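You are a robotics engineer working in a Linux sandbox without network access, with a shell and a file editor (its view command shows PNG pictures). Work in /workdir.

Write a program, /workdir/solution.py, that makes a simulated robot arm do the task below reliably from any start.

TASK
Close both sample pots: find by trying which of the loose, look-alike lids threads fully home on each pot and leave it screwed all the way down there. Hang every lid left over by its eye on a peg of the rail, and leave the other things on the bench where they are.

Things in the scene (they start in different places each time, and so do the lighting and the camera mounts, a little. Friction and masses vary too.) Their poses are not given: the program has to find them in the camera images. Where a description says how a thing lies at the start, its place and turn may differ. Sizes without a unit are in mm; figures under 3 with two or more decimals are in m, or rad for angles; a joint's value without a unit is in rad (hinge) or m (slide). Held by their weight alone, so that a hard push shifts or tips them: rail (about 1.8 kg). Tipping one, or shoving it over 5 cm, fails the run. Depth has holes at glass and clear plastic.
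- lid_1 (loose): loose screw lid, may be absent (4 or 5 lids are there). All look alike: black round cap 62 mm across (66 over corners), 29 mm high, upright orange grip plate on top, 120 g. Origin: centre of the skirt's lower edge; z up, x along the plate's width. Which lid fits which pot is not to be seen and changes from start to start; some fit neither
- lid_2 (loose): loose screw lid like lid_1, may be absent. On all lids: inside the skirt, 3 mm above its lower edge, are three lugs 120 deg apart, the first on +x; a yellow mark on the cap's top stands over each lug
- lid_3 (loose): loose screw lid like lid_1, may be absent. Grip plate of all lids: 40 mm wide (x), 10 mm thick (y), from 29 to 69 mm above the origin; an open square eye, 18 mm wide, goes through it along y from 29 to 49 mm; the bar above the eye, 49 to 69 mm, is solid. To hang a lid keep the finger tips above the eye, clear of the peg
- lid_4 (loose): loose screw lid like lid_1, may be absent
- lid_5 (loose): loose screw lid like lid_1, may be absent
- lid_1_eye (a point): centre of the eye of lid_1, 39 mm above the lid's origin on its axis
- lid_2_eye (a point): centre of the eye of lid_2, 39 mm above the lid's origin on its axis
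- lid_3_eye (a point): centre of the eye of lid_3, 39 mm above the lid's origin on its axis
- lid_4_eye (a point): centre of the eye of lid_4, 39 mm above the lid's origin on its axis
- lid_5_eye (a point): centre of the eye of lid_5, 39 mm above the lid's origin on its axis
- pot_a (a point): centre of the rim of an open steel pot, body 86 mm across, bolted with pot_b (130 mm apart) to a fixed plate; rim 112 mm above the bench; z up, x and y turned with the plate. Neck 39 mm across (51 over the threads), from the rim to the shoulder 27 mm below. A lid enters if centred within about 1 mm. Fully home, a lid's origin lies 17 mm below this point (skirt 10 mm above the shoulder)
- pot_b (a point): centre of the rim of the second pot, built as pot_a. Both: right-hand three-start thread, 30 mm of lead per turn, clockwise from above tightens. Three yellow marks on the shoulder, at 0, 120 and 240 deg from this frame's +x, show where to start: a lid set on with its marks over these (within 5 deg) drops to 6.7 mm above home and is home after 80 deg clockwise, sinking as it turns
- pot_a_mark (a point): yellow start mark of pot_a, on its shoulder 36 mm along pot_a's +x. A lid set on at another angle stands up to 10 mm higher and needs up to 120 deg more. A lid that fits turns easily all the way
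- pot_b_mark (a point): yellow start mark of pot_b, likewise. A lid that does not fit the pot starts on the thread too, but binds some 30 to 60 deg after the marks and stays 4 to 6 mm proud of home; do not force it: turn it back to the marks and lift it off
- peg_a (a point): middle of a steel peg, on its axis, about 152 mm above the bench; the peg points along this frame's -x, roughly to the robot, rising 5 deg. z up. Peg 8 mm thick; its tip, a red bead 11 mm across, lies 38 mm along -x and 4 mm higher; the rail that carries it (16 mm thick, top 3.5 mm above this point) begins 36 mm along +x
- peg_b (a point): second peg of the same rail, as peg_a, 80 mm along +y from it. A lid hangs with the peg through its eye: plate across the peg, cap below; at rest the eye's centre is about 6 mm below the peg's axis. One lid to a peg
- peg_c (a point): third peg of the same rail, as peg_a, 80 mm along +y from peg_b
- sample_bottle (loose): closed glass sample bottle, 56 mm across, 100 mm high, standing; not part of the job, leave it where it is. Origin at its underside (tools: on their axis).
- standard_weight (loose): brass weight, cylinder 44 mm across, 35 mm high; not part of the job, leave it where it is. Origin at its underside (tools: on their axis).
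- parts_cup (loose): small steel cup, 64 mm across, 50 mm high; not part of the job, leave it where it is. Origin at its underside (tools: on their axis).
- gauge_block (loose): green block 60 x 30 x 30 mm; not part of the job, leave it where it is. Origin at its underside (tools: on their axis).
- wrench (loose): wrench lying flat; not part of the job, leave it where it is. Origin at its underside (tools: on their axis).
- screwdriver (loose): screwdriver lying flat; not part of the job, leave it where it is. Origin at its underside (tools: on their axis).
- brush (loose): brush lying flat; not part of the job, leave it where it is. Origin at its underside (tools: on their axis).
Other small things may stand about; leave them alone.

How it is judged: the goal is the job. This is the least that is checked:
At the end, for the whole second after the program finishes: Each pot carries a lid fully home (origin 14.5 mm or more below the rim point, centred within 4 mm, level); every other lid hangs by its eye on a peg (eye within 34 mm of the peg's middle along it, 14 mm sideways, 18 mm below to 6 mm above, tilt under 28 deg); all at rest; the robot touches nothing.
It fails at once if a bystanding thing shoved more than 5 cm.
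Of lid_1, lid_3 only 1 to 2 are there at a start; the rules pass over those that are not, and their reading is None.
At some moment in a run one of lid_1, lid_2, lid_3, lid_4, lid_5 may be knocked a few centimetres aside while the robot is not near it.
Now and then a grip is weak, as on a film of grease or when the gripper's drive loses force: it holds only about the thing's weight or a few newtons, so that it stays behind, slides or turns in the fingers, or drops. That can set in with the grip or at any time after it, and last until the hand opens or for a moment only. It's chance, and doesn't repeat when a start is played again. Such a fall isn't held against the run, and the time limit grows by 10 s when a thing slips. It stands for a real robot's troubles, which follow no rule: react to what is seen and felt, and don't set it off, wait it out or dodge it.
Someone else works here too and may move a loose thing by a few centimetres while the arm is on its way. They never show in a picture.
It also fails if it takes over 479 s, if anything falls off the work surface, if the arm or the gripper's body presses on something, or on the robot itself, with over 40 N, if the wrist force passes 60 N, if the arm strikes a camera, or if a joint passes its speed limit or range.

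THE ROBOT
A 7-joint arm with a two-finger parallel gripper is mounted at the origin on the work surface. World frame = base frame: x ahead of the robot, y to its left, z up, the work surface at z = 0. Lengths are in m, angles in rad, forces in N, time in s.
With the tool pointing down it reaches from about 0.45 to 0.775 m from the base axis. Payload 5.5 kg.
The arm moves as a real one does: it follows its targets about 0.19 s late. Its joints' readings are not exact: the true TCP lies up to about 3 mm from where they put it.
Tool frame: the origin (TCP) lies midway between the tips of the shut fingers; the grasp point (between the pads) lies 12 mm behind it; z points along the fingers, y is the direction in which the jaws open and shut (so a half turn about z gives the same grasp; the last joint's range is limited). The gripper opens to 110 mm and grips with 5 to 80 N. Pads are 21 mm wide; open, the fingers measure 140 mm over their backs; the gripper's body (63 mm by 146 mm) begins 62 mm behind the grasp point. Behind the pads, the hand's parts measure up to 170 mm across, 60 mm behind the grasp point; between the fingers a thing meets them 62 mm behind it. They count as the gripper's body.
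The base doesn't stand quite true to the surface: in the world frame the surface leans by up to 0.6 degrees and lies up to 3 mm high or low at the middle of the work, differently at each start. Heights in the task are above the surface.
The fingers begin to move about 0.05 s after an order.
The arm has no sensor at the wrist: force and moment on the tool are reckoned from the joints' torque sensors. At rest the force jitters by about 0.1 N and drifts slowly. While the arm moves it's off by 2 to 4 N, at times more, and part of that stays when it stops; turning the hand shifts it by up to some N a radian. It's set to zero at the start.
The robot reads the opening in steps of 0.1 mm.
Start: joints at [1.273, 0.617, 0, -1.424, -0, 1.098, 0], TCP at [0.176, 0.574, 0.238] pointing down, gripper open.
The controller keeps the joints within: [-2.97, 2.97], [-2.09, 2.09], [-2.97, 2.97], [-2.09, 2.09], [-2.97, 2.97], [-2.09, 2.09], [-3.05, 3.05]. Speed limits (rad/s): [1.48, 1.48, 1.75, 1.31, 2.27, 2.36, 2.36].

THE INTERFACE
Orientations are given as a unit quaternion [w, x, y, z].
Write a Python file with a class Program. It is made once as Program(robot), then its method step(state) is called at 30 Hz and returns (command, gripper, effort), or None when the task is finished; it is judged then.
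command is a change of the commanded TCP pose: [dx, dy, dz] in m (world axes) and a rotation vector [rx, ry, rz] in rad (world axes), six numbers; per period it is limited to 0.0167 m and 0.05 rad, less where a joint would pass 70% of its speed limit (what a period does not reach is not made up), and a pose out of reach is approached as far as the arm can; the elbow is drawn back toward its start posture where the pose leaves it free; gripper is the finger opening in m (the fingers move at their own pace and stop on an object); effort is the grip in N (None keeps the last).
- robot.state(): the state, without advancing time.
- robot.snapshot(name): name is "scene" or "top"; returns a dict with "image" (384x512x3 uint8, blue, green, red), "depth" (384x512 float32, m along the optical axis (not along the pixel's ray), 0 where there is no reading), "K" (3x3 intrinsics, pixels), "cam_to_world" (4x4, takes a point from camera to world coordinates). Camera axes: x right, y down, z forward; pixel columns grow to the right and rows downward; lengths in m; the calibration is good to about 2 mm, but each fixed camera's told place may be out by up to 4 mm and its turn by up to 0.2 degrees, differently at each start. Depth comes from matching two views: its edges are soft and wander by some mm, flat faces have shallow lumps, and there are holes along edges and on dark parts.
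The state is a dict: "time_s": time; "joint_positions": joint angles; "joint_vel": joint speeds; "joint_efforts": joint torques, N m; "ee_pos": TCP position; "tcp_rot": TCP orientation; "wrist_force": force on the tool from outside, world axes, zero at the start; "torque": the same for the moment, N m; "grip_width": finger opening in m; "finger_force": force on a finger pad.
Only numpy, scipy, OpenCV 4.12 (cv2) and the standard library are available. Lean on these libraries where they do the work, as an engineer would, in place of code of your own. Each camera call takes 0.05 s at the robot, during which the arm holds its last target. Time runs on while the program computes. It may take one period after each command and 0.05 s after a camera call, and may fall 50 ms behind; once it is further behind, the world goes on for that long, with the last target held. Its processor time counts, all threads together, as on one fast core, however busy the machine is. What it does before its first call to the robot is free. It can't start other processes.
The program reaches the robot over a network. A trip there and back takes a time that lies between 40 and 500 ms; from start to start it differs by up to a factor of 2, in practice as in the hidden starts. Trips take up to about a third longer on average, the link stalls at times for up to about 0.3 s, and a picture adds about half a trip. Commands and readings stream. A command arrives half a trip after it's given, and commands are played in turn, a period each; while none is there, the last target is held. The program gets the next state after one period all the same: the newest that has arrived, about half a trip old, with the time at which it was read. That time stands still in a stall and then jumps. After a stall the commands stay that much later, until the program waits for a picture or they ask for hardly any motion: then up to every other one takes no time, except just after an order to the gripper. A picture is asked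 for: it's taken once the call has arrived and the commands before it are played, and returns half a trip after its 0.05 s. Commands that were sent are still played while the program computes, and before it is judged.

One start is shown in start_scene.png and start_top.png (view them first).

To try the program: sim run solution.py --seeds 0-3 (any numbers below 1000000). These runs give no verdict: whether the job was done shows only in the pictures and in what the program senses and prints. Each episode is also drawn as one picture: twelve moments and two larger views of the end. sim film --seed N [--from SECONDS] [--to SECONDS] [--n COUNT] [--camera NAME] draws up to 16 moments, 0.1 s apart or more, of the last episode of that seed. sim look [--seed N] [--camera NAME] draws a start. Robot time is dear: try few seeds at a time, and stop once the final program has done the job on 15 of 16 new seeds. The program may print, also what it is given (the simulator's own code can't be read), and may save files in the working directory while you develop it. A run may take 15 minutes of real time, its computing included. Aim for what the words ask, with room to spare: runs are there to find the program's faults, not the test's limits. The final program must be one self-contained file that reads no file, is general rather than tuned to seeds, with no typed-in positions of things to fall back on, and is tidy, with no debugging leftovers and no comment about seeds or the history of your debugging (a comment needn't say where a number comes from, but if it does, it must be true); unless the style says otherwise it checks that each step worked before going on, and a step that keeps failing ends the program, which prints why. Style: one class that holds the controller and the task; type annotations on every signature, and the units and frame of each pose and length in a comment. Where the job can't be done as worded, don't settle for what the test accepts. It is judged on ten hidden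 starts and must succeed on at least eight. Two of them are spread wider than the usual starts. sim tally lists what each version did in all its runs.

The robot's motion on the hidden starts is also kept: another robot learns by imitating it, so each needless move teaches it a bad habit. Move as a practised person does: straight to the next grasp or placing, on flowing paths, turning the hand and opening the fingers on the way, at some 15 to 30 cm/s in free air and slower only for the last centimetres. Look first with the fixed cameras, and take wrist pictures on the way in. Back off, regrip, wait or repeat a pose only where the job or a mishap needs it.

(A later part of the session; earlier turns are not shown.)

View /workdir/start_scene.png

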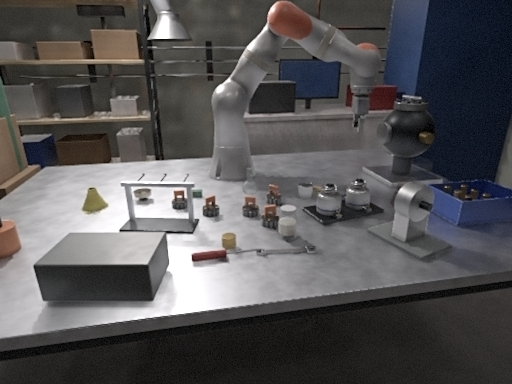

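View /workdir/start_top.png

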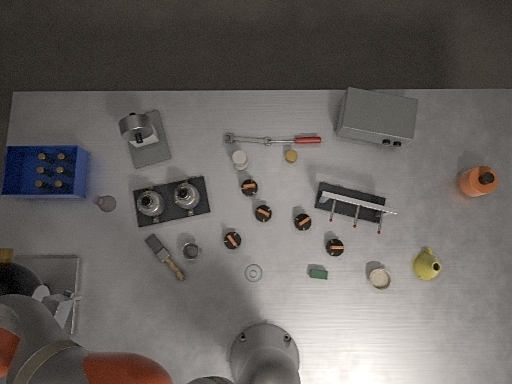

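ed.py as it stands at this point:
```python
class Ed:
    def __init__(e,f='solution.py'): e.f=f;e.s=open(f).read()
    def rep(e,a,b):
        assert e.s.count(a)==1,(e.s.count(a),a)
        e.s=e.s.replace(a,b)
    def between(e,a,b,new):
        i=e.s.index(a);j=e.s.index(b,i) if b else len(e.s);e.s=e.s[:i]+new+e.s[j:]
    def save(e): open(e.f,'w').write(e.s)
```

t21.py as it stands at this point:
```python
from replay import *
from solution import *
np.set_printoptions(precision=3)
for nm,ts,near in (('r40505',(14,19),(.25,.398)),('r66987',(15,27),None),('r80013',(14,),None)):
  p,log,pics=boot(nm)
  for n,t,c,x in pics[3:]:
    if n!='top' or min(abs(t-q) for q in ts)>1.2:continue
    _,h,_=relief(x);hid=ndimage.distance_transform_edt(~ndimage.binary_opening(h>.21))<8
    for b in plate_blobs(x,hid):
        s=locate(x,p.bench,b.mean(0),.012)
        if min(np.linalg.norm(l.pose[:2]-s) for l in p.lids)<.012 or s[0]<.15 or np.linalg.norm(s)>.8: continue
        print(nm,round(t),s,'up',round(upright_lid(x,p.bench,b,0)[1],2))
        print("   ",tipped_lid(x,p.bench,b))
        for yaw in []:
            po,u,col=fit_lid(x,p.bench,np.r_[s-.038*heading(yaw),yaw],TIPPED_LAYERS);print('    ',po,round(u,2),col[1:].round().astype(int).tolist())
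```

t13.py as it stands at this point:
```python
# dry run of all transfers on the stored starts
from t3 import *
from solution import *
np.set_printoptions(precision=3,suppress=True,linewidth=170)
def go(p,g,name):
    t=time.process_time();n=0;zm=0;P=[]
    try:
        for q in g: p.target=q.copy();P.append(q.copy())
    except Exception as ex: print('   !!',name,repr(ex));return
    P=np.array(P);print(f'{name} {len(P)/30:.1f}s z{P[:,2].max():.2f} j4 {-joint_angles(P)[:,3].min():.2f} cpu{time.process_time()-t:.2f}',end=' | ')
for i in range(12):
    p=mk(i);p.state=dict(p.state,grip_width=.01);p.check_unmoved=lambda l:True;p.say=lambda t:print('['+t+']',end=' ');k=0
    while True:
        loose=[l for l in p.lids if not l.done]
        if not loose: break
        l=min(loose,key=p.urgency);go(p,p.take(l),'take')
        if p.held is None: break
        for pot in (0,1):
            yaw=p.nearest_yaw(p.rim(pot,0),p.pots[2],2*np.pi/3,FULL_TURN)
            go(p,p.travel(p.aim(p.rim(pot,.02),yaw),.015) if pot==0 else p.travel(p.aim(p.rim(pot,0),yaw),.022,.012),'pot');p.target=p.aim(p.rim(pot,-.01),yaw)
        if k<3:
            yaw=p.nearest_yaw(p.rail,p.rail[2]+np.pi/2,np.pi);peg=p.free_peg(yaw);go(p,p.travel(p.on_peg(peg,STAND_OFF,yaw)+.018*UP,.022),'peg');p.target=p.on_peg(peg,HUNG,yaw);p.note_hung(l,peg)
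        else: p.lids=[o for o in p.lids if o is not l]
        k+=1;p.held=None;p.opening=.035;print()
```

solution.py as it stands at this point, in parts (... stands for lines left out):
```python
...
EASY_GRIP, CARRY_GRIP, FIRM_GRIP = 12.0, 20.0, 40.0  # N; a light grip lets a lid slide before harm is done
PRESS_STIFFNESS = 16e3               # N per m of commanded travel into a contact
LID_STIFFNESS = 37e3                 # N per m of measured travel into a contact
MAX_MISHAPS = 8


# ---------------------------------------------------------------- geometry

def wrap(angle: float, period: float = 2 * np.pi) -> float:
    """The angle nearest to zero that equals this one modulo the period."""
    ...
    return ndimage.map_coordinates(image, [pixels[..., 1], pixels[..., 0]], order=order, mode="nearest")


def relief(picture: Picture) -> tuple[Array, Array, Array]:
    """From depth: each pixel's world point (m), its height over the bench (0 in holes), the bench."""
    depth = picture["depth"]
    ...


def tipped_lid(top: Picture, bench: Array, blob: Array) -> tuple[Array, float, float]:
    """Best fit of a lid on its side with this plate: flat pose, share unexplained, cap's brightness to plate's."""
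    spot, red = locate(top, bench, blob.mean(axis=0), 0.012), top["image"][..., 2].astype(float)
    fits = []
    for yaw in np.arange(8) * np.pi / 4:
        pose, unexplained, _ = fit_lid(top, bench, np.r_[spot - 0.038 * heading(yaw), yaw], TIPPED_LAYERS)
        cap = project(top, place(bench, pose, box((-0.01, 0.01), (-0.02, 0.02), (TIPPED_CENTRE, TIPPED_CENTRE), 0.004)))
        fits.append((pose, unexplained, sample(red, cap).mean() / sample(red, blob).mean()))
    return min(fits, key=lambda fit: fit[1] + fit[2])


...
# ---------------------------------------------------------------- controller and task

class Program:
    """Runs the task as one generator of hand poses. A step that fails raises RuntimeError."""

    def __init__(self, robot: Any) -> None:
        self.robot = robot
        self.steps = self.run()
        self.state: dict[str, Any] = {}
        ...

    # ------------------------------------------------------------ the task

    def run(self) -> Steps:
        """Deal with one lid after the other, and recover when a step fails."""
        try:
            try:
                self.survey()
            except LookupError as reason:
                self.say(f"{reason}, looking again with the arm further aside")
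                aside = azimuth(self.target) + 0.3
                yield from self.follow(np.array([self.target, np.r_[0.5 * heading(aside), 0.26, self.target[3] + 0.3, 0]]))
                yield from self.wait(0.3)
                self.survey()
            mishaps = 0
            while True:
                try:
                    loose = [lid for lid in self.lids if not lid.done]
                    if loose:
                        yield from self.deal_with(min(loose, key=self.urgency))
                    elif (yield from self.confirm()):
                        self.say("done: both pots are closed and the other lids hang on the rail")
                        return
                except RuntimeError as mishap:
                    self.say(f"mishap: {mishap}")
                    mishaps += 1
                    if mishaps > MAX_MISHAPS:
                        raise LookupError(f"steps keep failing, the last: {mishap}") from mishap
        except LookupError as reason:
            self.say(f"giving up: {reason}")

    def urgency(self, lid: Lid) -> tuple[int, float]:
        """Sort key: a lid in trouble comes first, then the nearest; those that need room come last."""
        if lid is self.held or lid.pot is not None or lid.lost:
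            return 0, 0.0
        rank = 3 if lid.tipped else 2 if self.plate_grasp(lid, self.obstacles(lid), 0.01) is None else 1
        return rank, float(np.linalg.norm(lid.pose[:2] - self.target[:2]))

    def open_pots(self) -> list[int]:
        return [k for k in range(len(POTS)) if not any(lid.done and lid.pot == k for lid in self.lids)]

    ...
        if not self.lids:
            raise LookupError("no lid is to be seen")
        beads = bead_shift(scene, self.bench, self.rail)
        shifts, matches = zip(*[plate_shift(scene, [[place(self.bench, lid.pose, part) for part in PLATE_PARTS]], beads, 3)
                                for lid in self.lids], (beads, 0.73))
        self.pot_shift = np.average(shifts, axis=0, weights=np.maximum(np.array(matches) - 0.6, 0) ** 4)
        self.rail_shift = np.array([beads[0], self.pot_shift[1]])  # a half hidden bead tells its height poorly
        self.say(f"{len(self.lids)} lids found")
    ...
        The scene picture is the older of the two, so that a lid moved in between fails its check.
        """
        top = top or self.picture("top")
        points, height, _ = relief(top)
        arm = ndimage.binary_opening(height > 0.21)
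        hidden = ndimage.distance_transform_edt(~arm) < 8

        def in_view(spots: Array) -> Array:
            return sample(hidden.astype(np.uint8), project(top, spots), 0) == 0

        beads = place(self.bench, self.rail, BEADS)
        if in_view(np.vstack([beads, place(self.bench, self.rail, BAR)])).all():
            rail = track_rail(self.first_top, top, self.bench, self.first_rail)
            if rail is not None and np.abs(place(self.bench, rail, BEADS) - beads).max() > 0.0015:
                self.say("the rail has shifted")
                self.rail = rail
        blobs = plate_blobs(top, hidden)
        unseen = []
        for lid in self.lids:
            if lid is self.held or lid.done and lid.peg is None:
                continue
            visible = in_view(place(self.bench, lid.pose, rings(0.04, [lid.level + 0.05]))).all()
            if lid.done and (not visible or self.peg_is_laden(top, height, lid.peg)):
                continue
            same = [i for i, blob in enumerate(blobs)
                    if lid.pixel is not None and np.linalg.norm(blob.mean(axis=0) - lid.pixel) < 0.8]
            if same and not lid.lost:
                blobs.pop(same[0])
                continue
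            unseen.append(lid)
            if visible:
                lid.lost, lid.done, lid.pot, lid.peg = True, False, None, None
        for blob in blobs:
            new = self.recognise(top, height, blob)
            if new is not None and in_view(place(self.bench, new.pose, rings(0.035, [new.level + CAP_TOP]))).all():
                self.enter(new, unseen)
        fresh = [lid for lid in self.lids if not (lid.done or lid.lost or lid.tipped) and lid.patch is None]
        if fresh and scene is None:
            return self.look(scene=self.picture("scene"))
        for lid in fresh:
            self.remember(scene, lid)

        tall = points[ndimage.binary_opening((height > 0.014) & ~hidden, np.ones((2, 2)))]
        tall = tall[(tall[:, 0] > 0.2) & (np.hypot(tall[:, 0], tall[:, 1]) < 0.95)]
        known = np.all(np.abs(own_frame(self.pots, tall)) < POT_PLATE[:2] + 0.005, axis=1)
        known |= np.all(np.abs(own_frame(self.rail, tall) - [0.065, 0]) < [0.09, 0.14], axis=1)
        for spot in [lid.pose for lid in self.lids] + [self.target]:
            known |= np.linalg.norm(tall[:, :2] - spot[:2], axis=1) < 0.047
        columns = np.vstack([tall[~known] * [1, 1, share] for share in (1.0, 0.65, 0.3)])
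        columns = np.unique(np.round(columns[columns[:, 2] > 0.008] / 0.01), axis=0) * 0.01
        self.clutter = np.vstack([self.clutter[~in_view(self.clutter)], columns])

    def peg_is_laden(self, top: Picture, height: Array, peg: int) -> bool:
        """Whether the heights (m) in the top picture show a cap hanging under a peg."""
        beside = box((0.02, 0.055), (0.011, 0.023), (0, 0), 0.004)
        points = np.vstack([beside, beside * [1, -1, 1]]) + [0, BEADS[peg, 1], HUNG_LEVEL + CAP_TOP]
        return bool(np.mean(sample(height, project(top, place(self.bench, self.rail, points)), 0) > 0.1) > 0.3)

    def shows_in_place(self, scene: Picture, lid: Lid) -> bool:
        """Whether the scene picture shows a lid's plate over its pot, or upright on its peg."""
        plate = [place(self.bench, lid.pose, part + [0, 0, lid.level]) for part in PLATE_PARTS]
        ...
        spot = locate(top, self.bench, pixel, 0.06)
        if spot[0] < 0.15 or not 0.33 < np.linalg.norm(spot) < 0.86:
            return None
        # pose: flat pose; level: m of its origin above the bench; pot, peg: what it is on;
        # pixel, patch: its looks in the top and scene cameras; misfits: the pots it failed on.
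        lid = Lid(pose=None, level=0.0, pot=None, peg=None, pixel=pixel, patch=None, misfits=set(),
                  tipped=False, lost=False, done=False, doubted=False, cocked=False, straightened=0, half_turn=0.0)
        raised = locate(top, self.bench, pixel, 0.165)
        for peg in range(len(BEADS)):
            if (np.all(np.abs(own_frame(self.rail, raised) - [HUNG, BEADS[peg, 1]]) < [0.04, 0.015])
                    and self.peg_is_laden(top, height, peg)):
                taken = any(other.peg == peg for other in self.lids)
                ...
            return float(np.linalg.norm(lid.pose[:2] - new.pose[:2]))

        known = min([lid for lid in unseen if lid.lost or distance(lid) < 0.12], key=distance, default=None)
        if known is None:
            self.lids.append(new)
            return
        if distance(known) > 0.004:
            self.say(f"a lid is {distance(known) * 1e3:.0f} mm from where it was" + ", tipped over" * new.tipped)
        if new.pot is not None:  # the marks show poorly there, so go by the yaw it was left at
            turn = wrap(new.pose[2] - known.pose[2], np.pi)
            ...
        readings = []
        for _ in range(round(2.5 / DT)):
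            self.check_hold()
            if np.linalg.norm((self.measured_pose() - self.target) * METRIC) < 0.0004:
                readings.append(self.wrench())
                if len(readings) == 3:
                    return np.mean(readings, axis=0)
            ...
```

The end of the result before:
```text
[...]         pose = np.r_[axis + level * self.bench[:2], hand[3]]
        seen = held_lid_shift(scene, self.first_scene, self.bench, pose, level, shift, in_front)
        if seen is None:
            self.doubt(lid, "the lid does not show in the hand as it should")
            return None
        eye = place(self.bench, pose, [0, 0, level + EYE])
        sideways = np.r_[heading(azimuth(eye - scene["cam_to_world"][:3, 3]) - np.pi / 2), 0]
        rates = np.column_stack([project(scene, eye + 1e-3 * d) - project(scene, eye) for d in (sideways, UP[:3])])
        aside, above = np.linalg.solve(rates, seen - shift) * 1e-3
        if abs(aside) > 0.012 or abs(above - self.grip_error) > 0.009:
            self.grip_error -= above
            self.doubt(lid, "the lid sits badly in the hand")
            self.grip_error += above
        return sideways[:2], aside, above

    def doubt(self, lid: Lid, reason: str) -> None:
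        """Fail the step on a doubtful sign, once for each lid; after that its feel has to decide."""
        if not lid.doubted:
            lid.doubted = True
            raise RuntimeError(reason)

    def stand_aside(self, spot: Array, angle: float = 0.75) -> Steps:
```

```bash
cd /workdir && python3 - <<'E'
import pickle,glob,numpy as np,solution as S
for f in sorted(glob.glob('runs/r*.pkl')+glob.glob('runs/1[0-2]_*.pkl')+glob.glob('runs/[7-9]_*.pkl')):
    log,_=pickle.load(open(f,'rb'));o=[];e=[]
    for i in range(1,len(log)):
        if log[i][0]=='leave' and log[i-1][0]=='hang':
            c=log[i][1];d=S.heading(c[3]+np.pi/2);d*=np.sign(d[0]);R=S.orientation(c);P=[]
            for tag,_,st in log[i-110:i]:
                a=(st['ee_pos'][:2]-c[:2])@d*1e3+32
                r=(S.Rotation.from_quat(st['tcp_rot'],scalar_first=True)*R.inv()).as_rotvec()
                if -44<a<2 and np.linalg.norm(st['ee_pos']-c[:3])<.08: P.append(np.linalg.norm(r[:2])*1e3)
            o.append(f'{np.median(P):.2f}/{np.sort(P)[-7]:.2f}')
        if log[i][0]=='seat' and log[i-1][0]!='seat' and i+40<len(log):
            st=log[i+40][2];e.append(round(np.linalg.norm(st['ee_pos'][:2]-log[i][1][:2])*1e3,2))
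    print(f,o,max(e,default=0))
E
```

```text
runs/10_556.pkl ['0.10/0.11', '0.11/0.13', '0.09/0.11'] 0.05
runs/11_586.pkl ['0.12/0.14', '0.17/0.20'] 0.05
runs/12_464.pkl ['0.13/0.16', '0.12/0.16'] 0.05
runs/7_499.pkl ['0.13/0.14', '0.08/0.09'] 0.06
runs/8_497.pkl ['0.10/0.13', '0.11/0.13'] 0.04
runs/9_542.pkl ['0.08/0.09', '0.07/0.09'] 0.06
runs/r14310.pkl ['0.13/0.16', '0.12/0.14'] 0.07
runs/r38267.pkl ['0.10/0.12', '0.13/0.15'] 0.05
runs/r40505.pkl [] 0
runs/r43956.pkl ['0.13/0.17', '0.10/0.13', '0.09/0.11'] 0.23
runs/r51015.pkl ['0.11/0.14', '0.09/0.12'] 0.05
runs/r52086.pkl ['0.11/0.14', '0.13/0.16', '0.08/0.11'] 0.06
runs/r52548.pkl ['0.10/0.14', '0.10/0.14'] 0.03
runs/r62531.pkl ['0.13/0.17', '0.10/0.12', '0.08/0.11'] 0.06
runs/r66987.pkl [] 0
runs/r80013.pkl [] 0
runs/r84274.pkl ['0.11/0.14', '0.08/0.11'] 0.04
runs/r91027.pkl ['0.12/0.14', '0.09/0.12'] 0.05
```

```bash
cd /workdir && cat > p13.py <<'E'
from ed import Ed
e=Ed()
e.rep('''    """Best fit of a lid on its side with this plate: flat pose, share unexplained, cap's brightness to plate's."""
''','''    """Best fit of a lid on its side with this plate: flat pose, share unexplained, cap's shade (plate = 1)."""
''')
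e.rep('''        cap = project(top, place(bench, pose, box((-0.01, 0.01), (-0.02, 0.02), (TIPPED_CENTRE, TIPPED_CENTRE), 0.004)))
        fits.append((pose, unexplained, sample(red, cap).mean() / sample(red, blob).mean()))
''','''        cap = place(bench, pose, box((-0.01, 0.01), (-0.02, 0.02), (TIPPED_CENTRE, TIPPED_CENTRE), 0.004))
        fits.append((pose, unexplained, np.percentile(sample(red, project(top, cap)), 30) / sample(red, blob).mean()))
''')
e.rep("0.00029","0.00031")
# lid record
e.rep('''# ---------------------------------------------------------------- geometry
''','''def new_lid(pixel: Array) -> Lid:
    """The record of a lid whose plate shows at this pixel of the top camera."""
    return Lid(
        pose=np.zeros(3), level=0.0,  # flat pose, and m of its origin above the bench
        pot=None, peg=None,           # the pot it sits on, or the peg it hangs on
        pixel=pixel, patch=None,      # its looks in the top and the scene camera
        misfits=set(),                # the pots it has failed on
        done=False, lost=False, tipped=False,
        cocked=False,                 # it was left on a pot and has shifted there
        doubted=False,                # it has been taken afresh once on a doubtful sign
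        straightened=0,               # how often it was squared up on its peg
        half_turn=0.0,                # rad, its yaw less the hand's while it is held
        sighted=None,                 # m by which it showed high over the pot it is being set on
        seat=None, zero=None,         # hand pose when it was set on, and the wrench (world) in free air there
        sunk=0.0, turned=0.0,         # m and rad from there to where it bound
        slipped=False)                # the fingers slid down its plate meanwhile


# ---------------------------------------------------------------- geometry
''')
e.between('''        # pose: flat pose; level:''','''        for peg in range(len(BEADS)):
            if (np.all''','''        lid, raised = new_lid(pixel), locate(top, self.bench, pixel, 0.165)
''')
e.rep('''        if known is None:
            self.lids.append(new)
            return
''','''        if known is None:
            if len(self.lids) < MAX_LIDS:
                self.lids.append(new)
            return
''')
e.rep("MAX_MISHAPS = 8","MAX_LIDS, MAX_MISHAPS = 5, 10")
# run
e.between('''    def run(self)''','''    def urgency(''','''    def run(self) -> Steps:
        """Deal with one lid after the other, and recover when a step fails."""
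        try:
            yield from self.get_bearings()
            for _ in range(MAX_MISHAPS):
                try:
                    yield from self.work()
                    self.say("done: both pots are closed and the other lids hang on the rail")
                    return
                except RuntimeError as mishap:
                    self.say(f"mishap: {mishap}")
            self.say("giving up: steps keep failing")
        except LookupError as reason:
            self.say(f"giving up: {reason}")

    def get_bearings(self) -> Steps:
        """Survey the bench, if need be again with the arm further aside."""
        try:
            self.survey()
        except LookupError as reason:
            self.say(f"{reason}, looking again")
            aside = np.r_[0.5 * heading(azimuth(self.target) + 0.3), 0.26, self.target[3] + 0.3, 0]
            yield from self.follow(np.array([self.target, aside]))
            yield from self.wait(0.3)
            self.survey()

    def work(self) -> Steps:
        """Go on until every lid is seen to be in its place."""
        while True:
            loose = [lid for lid in self.lids if not lid.done]
            if loose:
                yield from self.deal_with(min(loose, key=self.urgency))
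            elif (yield from self.confirm()):
                return

''')
e.rep('''    """Runs the task as one generator of hand poses. A step that fails raises RuntimeError."""''','''    """Runs the task as one generator of hand poses.

    A step that fails raises RuntimeError and the work is taken up again; LookupError ends it.
    """''')
e.rep('''        shifts, matches = zip(*[plate_shift(scene, [[place(self.bench, lid.pose, part) for part in PLATE_PARTS]], beads, 3)
                                for lid in self.lids], (beads, 0.73))
''','''        plates = [[place(self.bench, lid.pose, part) for part in PLATE_PARTS] for lid in self.lids]
        shifts, matches = zip((beads, 0.73), *[plate_shift(scene, [plate], beads, 3) for plate in plates])
''')
# look, split up
e.between('''        points, height, _ = relief(top)
        arm = ndimage''','''    def peg_is_laden''','''        points, height, _ = relief(top)
        hidden = ndimage.distance_transform_edt(~ndimage.binary_opening(height > 0.21)) < 8
        beads = place(self.bench, self.rail, BEADS)
        if in_view(top, hidden, np.vstack([beads, place(self.bench, self.rail, BAR)])).all():
            rail = track_rail(self.first_top, top, self.bench, self.first_rail)
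            if rail is not None and np.abs(place(self.bench, rail, BEADS) - beads).max() > 0.0015:
                self.say("the rail has shifted")
                self.rail = rail
        self.update_lids(top, height, hidden)
        fresh = [lid for lid in self.lids if not (lid.done or lid.lost or lid.tipped) and lid.patch is None]
        if fresh and scene is None:
            self.look(scene=self.picture("scene"))
            return
        for lid in fresh:
            self.remember(scene, lid)
        tall = points[ndimage.binary_opening((height > 0.014) & ~hidden, np.ones((2, 2)))]
        self.clutter = np.vstack([self.clutter[~in_view(top, hidden, self.clutter)], self.other_things(tall)])

    def update_lids(self, top: Picture, height: Array, hidden: Array) -> None:
        """Match the plates in the top picture with the known lids; heights in m above the bench."""
        def pixel(lid: Lid) -> Array:
            return project(top, place(self.bench, lid.pose, [0, 0, lid.level + CAP_TOP]))

        blobs, unseen = plate_blobs(top, hidden), []
        for lid in self.lids:
            if lid is self.held or lid.done and lid.peg is None:
                continue
            visible = in_view(top, hidden, place(self.bench, lid.pose, rings(0.04, [lid.level + 0.05]))).all()
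            if lid.done and (not visible or self.peg_is_laden(top, height, lid.peg)):
                continue
            same = [i for i, blob in enumerate(blobs)
                    if lid.pixel is not None and np.linalg.norm(blob.mean(axis=0) - lid.pixel) < 0.8]
            if same and not lid.lost:
                blobs.pop(same[0])
                continue
            unseen.append(lid)
            covered = any(np.linalg.norm(pixel(other) - pixel(lid)) < 18
                          for other in self.lids if other.peg is not None and other is not lid)
            if visible and not covered:
                lid.lost, lid.done, lid.pot, lid.peg = True, False, None, None
        for blob in blobs:
            new = self.recognise(top, height, blob)
            if new and in_view(top, hidden, place(self.bench, new.pose, rings(0.035, [new.level + CAP_TOP]))).all():
                self.enter(new, unseen)

    def other_things(self, tall: Array) -> Array:
        """Columns of points (m, map) under those of the tall points that are on no known thing."""
        tall = tall[(tall[:, 0] > 0.2) & (np.hypot(tall[:, 0], tall[:, 1]) < 0.95)]
        known = np.all(np.abs(own_frame(self.pots, tall)) < POT_PLATE[:2] + 0.005, axis=1)
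        known |= np.all(np.abs(own_frame(self.rail, tall) - [0.065, 0]) < [0.09, 0.14], axis=1)
        for spot in [lid.pose for lid in self.lids] + [self.target]:
            known |= np.linalg.norm(tall[:, :2] - spot[:2], axis=1) < 0.047
        columns = np.vstack([tall[~known] * [1, 1, share] for share in (1.0, 0.65, 0.3)])
        return np.unique(np.round(columns[columns[:, 2] > 0.008] / 0.01), axis=0) * 0.01

''')
e.rep('''def relief(''','''def in_view(picture: Picture, hidden: Array, points: Array) -> Array:
    """Which of the world points (m) show outside a mask of hidden pixels."""
    return sample(hidden.astype(np.uint8), project(picture, points), 0) == 0


def relief(''')
e.rep('''            if np.linalg.norm((self.measured_pose() - self.target) * METRIC) < 0.0004:
''','''            still = np.abs(self.state["joint_vel"]).max() < 0.002
            if np.linalg.norm((self.measured_pose() - self.target) * METRIC) < (0.0015 if still else 0.0004):
''')
e.save()
E
python3 p13.py; python3 t21.py | grep array; python3 t13.py | grep -c '!!'; awk '{ if (length($0)>120) print FNR": "length($0) }' solution.py; python3 - <<'E'
import ast
t=ast.parse(open('/workdir/solution.py').read());src=open('/workdir/solution.py').read()
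import re
for n in ast.walk(t):
    if isinstance(n,ast.FunctionDef):
        if n.returns is None or any(a.annotation is None and a.arg!='self' for a in n.args.args): print('ann',n.name)
        names={x.id for x in ast.walk(n) if isinstance(x,ast.Name) and isinstance(x.ctx,ast.Load)}
        for a in n.args.args:
            if a.arg not in names and a.arg!='self': print('unused arg',n.name,a.arg)
        for x in ast.walk(n):
            if isinstance(x,ast.Name) and isinstance(x.ctx,ast.Store) and x.id not in names and x.id!='_': print('unused var',n.name,x.id)
        if len(re.findall(r'\b'+n.name+r'\b',src))<2: print('unused fn',n.name)
        if not ast.get_docstring(n): print('nodoc',n.name,end='; ')
for n in t.body:
    if isinstance(n,ast.Assign):
        for x in ast.walk(n.targets[0]):
            if isinstance(x,ast.Name) and len(re.findall(r'\b'+x.id+r'\b',src))<2: print('unused const',x.id)
E
sed -n '/def stand_aside/,$p' solution.py | sed -n '/def over/,$p'
```

```text
    (array([0.223, 0.44 , 5.381]), 0.366264097276002, np.float64(0.402036727860796))
    (array([0.332, 0.286, 1.368]), 0.6950999161181144, np.float64(1.0268965795707787))
    (array([0.223, 0.44 , 5.381]), 0.3991152652347979, np.float64(0.5444392246303684))
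    (array([ 0.475, -0.041,  1.087]), 0.5737697773411704, np.float64(0.34963422910801023))
    (array([0.478, 0.077, 0.835]), 0.5556814386465356, np.float64(0.2894700957771825))
    (array([0.317, 0.362, 3.965]), 0.8567310215835566, np.float64(0.8450882921919235))
    (array([0.593, 0.344, 5.336]), 0.5202566378486648, np.float64(0.4501744108412346))
0
985: 124
1334: 122
1395: 129
nodoc gap; nodoc slopes; nodoc explain; nodoc match; nodoc misfit; unused fn __init__
nodoc __init__; nodoc say; nodoc open_pots; nodoc adopt_measured_pose; nodoc wait; nodoc shut; nodoc release; nodoc note_hung; nodoc pixel; nodoc distance; nodoc merit; nodoc resisted;     def over(self, lid: Lid, height: float, yaw: float) -> Array:
        """The hand pose with the TCP on a lid's axis, `height` (m) above its origin."""
        point = place(self.bench, lid.pose, [0, 0, lid.level + height])
        return np.r_[point[:2] + self.offset_terms(point) @ self.errors, point[2], yaw, 0]

    def plate_grasp(self, lid: Lid, obstacles: Array, margin: float,
                    skews: Sequence[float] = (0, 0.2, -0.2, 0.4, -0.4)) -> tuple[Array, float] | None:
        """A grasp of the plate from above with `margin` (m) of room: hand pose and opening (m).

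        The hand may stand askew (rad) to the plate, since the shutting jaws turn the lid square.
        """
        for skew, opening in product(skews, (0.07, 0.045)):
            grasp = self.over(lid, GRIP_HEIGHT, self.nearest_yaw(lid.pose, lid.pose[2] + skew, np.pi))
            descent = grasp + np.outer(np.linspace(0, 0.1, 6), UP)
            if reachable(descent).all() and clearance(descent, obstacles, opening).min() > margin:
                return grasp, opening
        return None

    def take(self, lid: Lid) -> Steps:
        """Grasp a lid on the bench by its plate; returns how far (m) to lift it straight up."""
        obstacles = self.obstacles(lid)
        hemmed_in = self.plate_grasp(lid, obstacles, 0.01) is None
        if hemmed_in:
            yield from self.pull_out(lid)
        grasp, opening = self.plate_grasp(lid, obstacles, 0.01)
        if hemmed_in:
            yield from self.travel(grasp, 0.03, 0.025)
        else:
            self.opening = opening
            yield from self.travel(grasp + 0.04 * UP, 0.022)
            if not self.check_unmoved(lid):
                yield from self.feel_past_top(lid, grasp)
            yield from self.follow(np.array([self.target, grasp]), 0.12, (0.0, 0.015))
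        yield from self.shut()
        self.note_grip(lid, 0.002 if hemmed_in else 0.0007 + 0.004 * abs(wrap(lid.pose[2] - grasp[3], np.pi)))
        lid.half_turn = np.pi * round((lid.pose[2] - grasp[3]) / np.pi)  # lid's yaw less the hand's
        return 0.015

    def feel_past_top(self, lid: Lid, grasp: Array) -> Steps:
        """Lower the finger tips gently past the top of a plate that may have been moved unseen."""
        top = grasp + (PLATE_TOP - GRIP_HEIGHT) * UP
        yield from self.follow(np.array([self.target, top + 0.003 * UP]), 0.12, (0.0, 0.005))
        zero = self.wrench()[2]
        if (yield from self.creep(top - 0.003 * UP, 0.002, lambda: self.wrench()[2] - zero > 10, 0.05)) is not None:
            yield from self.follow(np.array([self.target, top + 0.02 * UP]), 0.12, guarded=False)
            lid.lost = True
            raise RuntimeError("a finger landed on the lid")

    def shut(self) -> Steps:
        yield from self.wait(0.25)
        self.opening, self.effort = 0.0, CARRY_GRIP
        yield from self.wait(0.3)

    def release(self, opening: float = 0.035) -> Steps:
        self.held, self.opening = None, opening
        yield from self.wait(0.2)

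    def cap_grasp(self, lid: Lid, centre: float, yaws: Array, tilts: Array) -> tuple[Array, Array]:
        """A clear grasp of the cap, `centre` (m) above the lid's level, and the hand pose before it.

        The tilts are tried in their order until a grasp has ample room; the one with most is taken.
        """
        obstacles, options = self.obstacles(lid), [(0.0, self.target, self.target)]
        for tilt in tilts:
            for yaw, way_in in product(yaws, (0.06, 0.09)):
                grasp = self.over(lid, centre, self.nearest_yaw(lid.pose, yaw, np.pi))
                grasp[4] = tilt * np.cos(grasp[3] - yaw)
                grasp = backed(grasp, -0.008)
                before = backed(grasp, way_in)
                probes = resample(np.array([grasp, before, before + 0.12 * UP]), 0.02)
                if reachable(probes).all():
                    options.append((clearance(probes, obstacles, CAP_OPENING).min(), grasp, before))
            room, grasp, before = max(options, key=lambda option: option[0])
            if room > 0.016:
                break
        if room < 0.007:
            raise LookupError("a lid lies where the hand cannot reach it")
        return grasp, before

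    def take_by_cap(self, lid: Lid, grasp: Array, before: Array) -> Steps:
        """Move in along the fingers and shut them on the cap."""
        self.opening = CAP_OPENING
        yield from self.travel(before, 0.022)
        self.check_unmoved(lid)
        yield from self.follow(np.array([self.target, grasp]), 0.12, (0.0, 0.03))
        yield from self.shut()
        self.held, lid.pixel, lid.patch = lid, None, None

    def pull_out(self, lid: Lid) -> Steps:
        """Move a lid out of a tight place, holding it by the cap with the hand leaning away."""
        grasp, before = self.cap_grasp(lid, 0.021, np.radians(np.arange(0, 360, 15)), np.radians([0, 10, 18, 26, 34]))
        obstacles = self.obstacles(lid)
        for spare, distance, direction in product((0.018, 0.011), (0.04, 0.06, 0.08, 0.11, 0.15, 0.2),
                                                  np.radians(np.arange(0, 360, 20))):
            move = distance * heading(direction)
            slide = np.linspace(grasp, grasp + [*move, 0, 0, 0], 8) + 0.006 * UP
            room = clearance(slide, obstacles, CAP_OPENING, 0.014)
            moved = Lid(pose=lid.pose + [*move, 0], level=0.0)
            if (room[-1] > spare - 0.003 and room.min() > min(0.008, room[0] - 0.001) and reachable(slide).all()
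                    and self.plate_grasp(moved, obstacles, spare)):
                break
        else:
            raise LookupError("there is no room to pull a lid out to")
        self.say("pulling a lid out of a tight place")
        yield from self.take_by_cap(lid, grasp, before)
        yield from self.follow(rounded([grasp, slide[0], slide[-1], slide[-1] - (0.003 + lid.level) * UP], 0.01), 0.12)
        yield from self.wait(0.25)
        self.check_hold()
        lid.pose, lid.level = moved.pose, 0.0
        yield from self.release(CAP_OPENING)

    def free_place(self, poses: Array, load: float) -> Array:
        """Of these hand poses for putting the held lid down, the nearest with room to withdraw."""
        obstacles = self.obstacles()
        poses = poses[reachable(poses) & (KDTree(obstacles[:, :2]).query(poses[:, :2])[0] > 0.05)]
        poses = poses[np.argsort(np.linalg.norm((poses - self.target) * METRIC, axis=1))]
        for margin, pose in product((0.02, 0.011), poses):
            probes = np.array([pose, backed(pose, 0.08), pose + 0.06 * UP, backed(pose, 0.08) + 0.08 * UP])
            upright = pose * [1, 1, 0, 1, 0] + GRIP_HEIGHT * UP
            if (reachable(probes).all() and clearance(probes, obstacles, CAP_OPENING, load).min() > margin
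                    and clearance(upright[None], obstacles, CAP_OPENING, GRIP_HEIGHT)[0] > 1.6 * margin):
                return pose
        raise LookupError("there is no room to put a lid down")

    def places(self, height: float, yaws: Sequence[float], tilt: float) -> Array:
        """Hand poses over the work area, the TCP `height` (m) up, with yaws from the line to the base."""
        poses = np.array([[*(reach * heading(angle)), height, angle + yaw, tilt] for reach, angle, yaw
                          in product(np.arange(0.48, 0.74, 0.035), np.arange(-1.1, 1.11, 0.07), yaws)])
        poses[:, 2] += bench_height(self.bench, poses)
        return poses

    def set_down(self, lid: Lid) -> Steps:
        """Put a badly held lid on a free spot, to be looked at and taken afresh."""
        height, yaw = GRIP_HEIGHT + max(self.grip_error, 0) + 0.007, self.target[3] - azimuth(self.target)
        self.effort = EASY_GRIP
        spot = self.free_place(self.places(height, [yaw, yaw - np.sign(yaw)], 0), height)
        yield from self.travel(spot, 0.025, 0.03)
        yield from self.wait(0.25)
        yield from self.abandon(lid, 0.05)

    def stand_up(self, lid: Lid) -> Steps:
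        """Take a tipped lid by its cap and swing the hand over, so that the lid drops upright.

        Where the hand cannot lean far enough toward the plate, the lid is first laid down anew.
        """
        grasp, before = self.cap_grasp(lid, TIPPED_CENTRE, lid.pose[2:], np.radians([45, 36, 20, 0, -20, -35]))
        self.say("standing a tipped lid up")
        yield from self.take_by_cap(lid, grasp, before)
        toward_plate = np.sign(np.cos(grasp[3] - lid.pose[2]))
        yaws = np.radians([-135, -110, -90, -70, -45, 45, 70, 90, 110, 135])
        if toward_plate * grasp[4] > 0.6:
            goal = self.free_place(self.places(0.028, yaws, -toward_plate * np.radians(62)), 0.03)
        else:
            goal = self.free_place(self.places(TIPPED_CENTRE - 0.003, yaws, toward_plate * np.radians(45)), 0.03)
            goal[4] = grasp[4]
        yield from self.travel(goal, 0.05, 0.05)
        yield from self.wait(0.3)
        yield from self.abandon(lid, CAP_OPENING)
        yield from self.follow(np.array([goal, backed(goal, 0.08)]), 0.15)

    def abandon(self, lid: Lid, opening: float) -> Steps:
        """Open the fingers (m) on a lid that will have to be looked for."""
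        lid.pose, lid.lost = np.r_[self.target[:2], self.target[3] + lid.half_turn], True
        lid.level = max(0.0, self.target[2] - GRIP_HEIGHT - 0.005)
        yield from self.release(opening)

    def leave(self, lid: Lid) -> Steps:
        """Let go of a lid that is in its place, and look for changes while the fingers open."""
        lid.done, lid.pixel = True, None
        yield from self.release()
        if not all(other.done for other in self.lids):
            self.look()

    # ------------------------------------------------------------ at the pots

    def rim(self, pot: int, above: float) -> Array:
        """The map point (m) this far above the centre of a pot's rim."""
        return place(self.bench, self.pots, POTS[pot] + [0, 0, above])

    def bring_to_pot(self, lid: Lid, pot: int, rise: float, checked: bool) -> Steps:
        """Carry the lid to just above a pot, marks over marks, checking it in the hand if need be."""
        yaw = self.nearest_yaw(self.rim(pot, 0), self.pots[2] + RUN_UP - lid.half_turn, 2 * np.pi / 3, FULL_TURN)
        lid.sighted = None
        if checked:
            yield from self.travel(self.aim(self.rim(pot, 0), yaw), rise, 0.012)
            return
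        yield from self.travel(self.aim(self.rim(pot, 0.02), yaw), rise)
        sight = yield from self.sight_held_lid(lid, self.pot_shift, [])
        if sight is not None:
            sideways, aside, above = sight
            slid = np.median(self.sightings or [0.0005]) - above
            lid.sighted = above - self.grip_error
            if slid > 0.0026:
                self.grip_error += 0.85 * slid
            hand = self.measured_pose()
            self.learn(hand, hand[:2] - self.aim_terms(hand, yaw) @ self.errors + aside * sideways, sideways[None], 0.002)
        yield from self.follow(np.array([self.target, self.aim(self.rim(pot, 0.001), yaw)]), 0.08, (0.0, 0.006))

    def give_way(self, hand: Array, load: Array) -> Array:
        """Where (x, y in m, world) the hand should be so as not to press the lid against the neck."""
        push = np.array([-load[4], load[3]])  # N m, pointing to where the lid wants to go
        size = np.linalg.norm(push) + 1e-9
        return hand[:2] + push / size * 0.003 * max(0.0, size - 0.08 - 0.015 * max(load[2], 0))

    @staticmethod
    def press(hand: Array, force: float, wanted: float) -> float:
        """The commanded z (m, world) that turns the felt upward force (N) into the wanted one."""
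        return hand[2] + force / LID_STIFFNESS - wanted / PRESS_STIFFNESS

    def seat(self, lid: Lid, pot: int) -> Steps:
        """Feel the lid over the neck and down onto the threads.

        The command never runs far ahead of the pose last read, which bounds the force however
        slow the link is. A lid that lands off centre is borne on the side where the pot's axis
        is, so it is slid that way.
        """
        self.effort = FIRM_GRIP
        zero = yield from self.settle()
        rim_z = self.aim(self.rim(pot, 0), 0)[2]
        start, load, borne, trail = self.target.copy(), np.zeros(6), 0, []
        way = heading(0)  # failing a clear sign, try the direction that the scene camera judges worst
        for _ in range(round(14 / DT)):
            self.check_hold()
            hand, pose = self.measured_pose(), self.target.copy()
            load += 0.5 * (self.wrench() - zero - load)
            depth = rim_z - hand[2] - load[2] / LID_STIFFNESS
            borne = borne + 1 if load[2] > 4 else 0
            push = np.array([-load[4], load[3]])
            even = np.linalg.norm(push) < 0.05 + 0.025 * load[2]
            if borne > 2 and (depth > SEAT_DEPTH - 0.001 or depth > SEAT_DEPTH - 0.003 and even):
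                break
            if depth > SEAT_DEPTH + 0.005 + max(self.grip_error, 0):
                self.grip_error = 0.0  # the fingers slid on past the seat; the turning will show if the lid is on it
                lid.seat, lid.zero = np.r_[start[:2], self.aim(self.rim(pot, -SEAT_DEPTH), 0)[2], start[3:]], zero
                yield from self.regrip(lid.seat)
                self.effort = FIRM_GRIP
                yield from self.wait(0.9)
                return
            floor = self.press(hand, load[2], 11.0) if borne else hand[2] - 0.0018
            pose[2] = max(pose[2] - 0.005 * DT, floor)
            support = push - 0.05 * load[:2]
            if borne > 4 and depth < SEAT_DEPTH - 0.003:
                if np.linalg.norm(support) > 0.008 * load[2]:
                    way = support / np.linalg.norm(support)
                goal = hand[:2] + 0.0016 * way
            else:
                goal = self.give_way(hand, load)
                goal = pose[:2] if np.allclose(goal, hand[:2]) else goal
            pose[:2] += (goal - pose[:2]) * min(1.0, 0.005 * DT / (np.linalg.norm(goal - pose[:2]) + 1e-9))
            trail.append(hand[:3])
            stuck = borne > 45 and np.linalg.norm(trail[-45] - hand[:3]) < 0.0007
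            caught = np.linalg.norm(load[:2]) > 7 + abs(load[2])  # more than friction: it is round the neck
            if stuck or caught or np.linalg.norm(pose[:2] - start[:2]) > 0.018:
                break
            yield pose
        if not (borne > 2 and depth > SEAT_DEPTH - 0.003):
            yield from self.follow(np.array([self.target, np.r_[self.target[:2], rim_z + 0.02, start[3:]]]), 0.05, guarded=False)
            raise RuntimeError("the lid does not go onto the pot")
        self.learn(hand, self.rim(pot, 0.04), np.eye(2), 0.001)
        self.grip_error += SEAT_DEPTH - depth
        if lid.sighted is not None:
            self.sightings.append(lid.sighted + self.grip_error)
        lid.seat, lid.zero = np.r_[hand[:2], rim_z - depth, start[3:]], zero  # hand pose and wrench

    def screw(self, lid: Lid, pot: int) -> Steps:
        """Turn the lid clockwise while it sinks; if it gets home, nip it up and return True."""
        load, least_lag, travel = np.zeros(6), 0.0, HOME_DEPTH - SEAT_DEPTH
        for _ in range(round(12 / DT)):
            self.check_hold()
            hand, pose = self.measured_pose(), self.target.copy()
            load += 0.5 * (self.wrench() - lid.zero - load)
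            turned = lid.seat[3] - hand[3]
            sunk = lid.seat[2] - hand[2] - load[2] / LID_STIFFNESS
            lag = PITCH * turned - sunk  # m by which the lid stands above the thread's line
            least_lag = min(least_lag, lag)
            tight = self.state["grip_width"] > 0.0105  # the plate prises the jaws apart
            home = sunk > travel - 0.0022 and turned > HOME_TURN
            if lag < -0.0025 or self.state["finger_force"] < 8:
                yield from self.lose_on_pot(lid, "the lid slipped while it was turned")
            if home and (tight or turned > FULL_TURN - 0.02):
                self.learn(hand, self.rim(pot, 0.04), np.eye(2), 0.0012)
                lid.pose = np.r_[self.rim(pot, 0)[:2], hand[3]]
                lid.pot, lid.level = pot, POTS[pot, 2] - HOME_DEPTH
                return True
            if tight or sunk < travel - 0.0022 and lag - least_lag > 0.0012:
                self.learn(hand, self.rim(pot, 0.04), np.eye(2), 0.0015)
                lid.sunk, lid.turned, lid.slipped = sunk, turned, least_lag < -0.0009
                return False
            if turned > (MISFIT_TURN + HOME_TURN) / 2:  # so that the lid is nipped up, not forced
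                self.effort = CARRY_GRIP
            pose[3] = max(pose[3] - 0.55 * DT, hand[3] - 0.35, lid.seat[3] - FULL_TURN)
            ahead = PITCH * (hand[3] - pose[3]) * np.clip((22 - load[2]) / 10, 0, 1)
            pose[2] = max(self.press(hand, load[2], 6.0) - min(ahead, max(travel - sunk, 0)), pose[2] - 0.005 * DT)
            pose[:2] -= self.errors[4] * (heading(pose[3]) - heading(self.target[3]))
            pose[:2] += (self.give_way(hand, load) - hand[:2]) * 1.5 * DT
            yield pose
        yield from self.lose_on_pot(lid, "the lid neither sinks nor binds")

    def regrip(self, grasp: Array) -> Steps:
        """The fingers have slid down the plate of a lid on a pot: take it again at this hand pose."""
        self.say("the grip slipped, taking the lid again")
        self.opening = 0.025
        yield from self.wait(0.15)
        yield from self.follow(np.array([self.target, grasp]), 0.1, guarded=False)
        yield from self.shut()

    def unscrew(self, lid: Lid, level: float) -> Steps:
        """Turn the lid back from the TCP's unloaded z (m, world); returns the straight lift (m)."""
        self.effort, end = CARRY_GRIP, lid.seat + 0.0006 * UP
        eased = self.target + 0.1 * (end - self.target)
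        eased[2] = level
        share = np.clip((end[2] - level) / (PITCH * abs(end[3] - eased[3]) + 1e-6), 0.01, 0.99)
        on_thread = end + share * (eased - end)  # up to here the lid turns in the thread's slack
        on_thread[2] = level
        yield from self.follow(np.array([self.target, eased, on_thread, end]), 0.2, guarded=False)
        yield from self.wait(0.15)
        return SEAT_DEPTH + 0.012

    def lose_on_pot(self, lid: Lid, reason: str) -> Steps:
        """Let go of a lid that has slipped on a pot, so that it is taken afresh."""
        yield from self.abandon(lid, 0.05)
        raise RuntimeError(reason)

    def take_from_pot(self, lid: Lid) -> Steps:
        """Grasp a lid that was left on a pot and turn it back; returns the straight lift (m)."""
        turned = (self.pots[2] + RUN_UP - lid.pose[2] + 0.25) % (2 * np.pi / 3) - 0.25
        lid.pose[:2] = place(self.bench, self.pots, POTS[lid.pot] * [1, 1, 0])[:2]
        lid.level = POTS[lid.pot, 2] - min(SEAT_DEPTH + PITCH * turned / 2, HOME_DEPTH)
        yaw = self.nearest_yaw(lid.pose, lid.pose[2] + turned, np.pi, turned) - turned
        self.opening = 0.05
        yield from self.travel(self.over(lid, GRIP_HEIGHT, yaw), 0.022, 0.03)
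        yield from self.shut()
        self.note_grip(lid, 0.001)
        lid.half_turn, lid.pot = np.pi * round((lid.pose[2] - yaw) / np.pi), None
        lid.seat = self.target + [0, 0, PITCH * turned, turned, 0]
        rise = yield from self.unscrew(lid, self.target[2])
        if lid.cocked:
            raise RuntimeError("the lid had shifted on the pot")
        return rise

    # ------------------------------------------------------------ at the rail

    def on_peg(self, peg: int, along: float, yaw: float) -> Array:
        """The hand pose with the lid's eye `along` (m) past a bead: level up to it, then down the peg."""
        eye = BEADS[peg] + [along, 0, max(along, 0) * PEG_AXIS[2] - 0.0005]
        return self.aim(place(self.bench, self.rail, eye - [0, 0, EYE]), yaw)

    def note_hung(self, lid: Lid, peg: int) -> None:
        lid.peg, lid.level, lid.done, lid.pixel = peg, HUNG_LEVEL, True, None
        lid.pose = np.r_[place(self.bench, self.rail, [HUNG, BEADS[peg, 1], 0])[:2], self.rail[2] + np.pi / 2]

    def free_peg(self, yaw: float) -> int:
        """The free peg within reach that is least in the way of the lids still on the bench."""
        free = [peg for peg in range(len(BEADS)) if not any(lid.peg == peg for lid in self.lids)]
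        if not free:
            raise LookupError("no peg is free")
        loose = [lid.pose[:2] for lid in self.lids if not lid.done and lid is not self.held]

        def merit(peg: int) -> tuple[bool, float]:
            start = self.on_peg(peg, STAND_OFF, yaw)
            return bool(reachable(start[None])[0]), min([0.15] + [np.linalg.norm(start[:2] - spot) for spot in loose])

        return max(free, key=merit)

    def hang(self, lid: Lid, rise: float) -> Steps:
        """Thread the lid's eye onto a peg. The rail gives way easily, so a push on it ends the try."""
        trim, lifts = np.zeros(2), []  # m along the plate and upward, after a miss; N, upward forces felt

        def resisted() -> bool:
            lifts.append(self.wrench()[2])
            return self.wrist_gives()

        for sidestep in (0.004, -0.004, 0.004, -0.004):
            yaw = self.nearest_yaw(self.rail, self.rail[2] + np.pi / 2, np.pi)
            peg = self.free_peg(yaw)
            yield from self.travel(self.on_peg(peg, STAND_OFF, yaw) + 0.018 * UP, rise)  # plate in view over the bead
            in_front = [place(self.bench, self.rail, part) for part in (*BEAD_PARTS, *PEG_PARTS, BAR)]
            sight = yield from self.sight_held_lid(lid, self.rail_shift, in_front)
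            nudge, low = np.r_[trim[0] * heading(yaw), trim[1], 0, 0], 0.0
            if sight is not None:
                sideways, aside, above = sight
                low = RAIL_SIGHT_BIAS - above  # the height is known better than it is seen, unless the lid slid
                nudge[:3] += [*(-0.8 * aside * sideways), low * np.interp(abs(low), (0.003, 0.007), (0.2, 0.7))]
            if self.grip_error < -0.005:
                self.doubt(lid, "the finger tips cover the eye")
            clear, before, lined_up, past, rest = (self.on_peg(peg, along, yaw) + nudge
                                                   for along in (-0.064, STAND_OFF, -0.044, 0.002, HUNG))
            yield from self.follow(rounded([self.target, before, lined_up], 0.008), 0.08)
            reached = yield from self.creep(past, 0.013, resisted, 0.25)
            if reached is None:
                yield from self.follow(np.array([self.target, rest - 0.0015 * UP]), 0.07)
                yield from self.wait(0.3)
                self.note_hung(lid, peg)
                return
            self.say("the eye missed the peg")
            lift, ease = lifts[-1] - lifts[-15:][0], 0.0
            if lift < -1.5 or reached < 0.028:  # early on, only the cap can strike
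                ease, trim[1] = -0.005, trim[1] - 0.004
            elif trim[1] == 0 and (lift > 1.0 or low > 0.002):
                trim[1] = 0.004
            else:
                trim[0] = sidestep
            yield from self.follow(np.array([self.target, self.target + ease * UP, clear + ease * UP]), 0.1)
            yield from self.stand_aside(self.rail, 0.85)
            self.look()
            rise = 0.0
        raise RuntimeError("the lid does not go onto the peg")

    def straighten(self, lid: Lid) -> Steps:
        """Square up a lid that was knocked askew on its peg, by shutting the jaws on its plate."""
        if lid.straightened == 3:
            raise LookupError("a lid keeps hanging askew")
        self.say("straightening a lid that hangs askew")
        lid.straightened += 1
        self.opening, self.grip_error, self.errors[4] = 0.1, 0.0, 0.0
        yaw = self.nearest_yaw(self.rail, self.rail[2] + np.pi / 2, np.pi)
        grasp, rest = (self.on_peg(lid.peg, along, yaw) + 0.0025 * UP for along in (HUNG + 0.006, HUNG - 0.002))
        yield from self.travel(grasp, 0.03, 0.03)
        yield from self.shut()
        yield from self.wait(0.3)
        yield from self.follow(np.array([grasp, rest]), 0.04)
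        yield from self.wait(0.3)
        yield from self.release()
```

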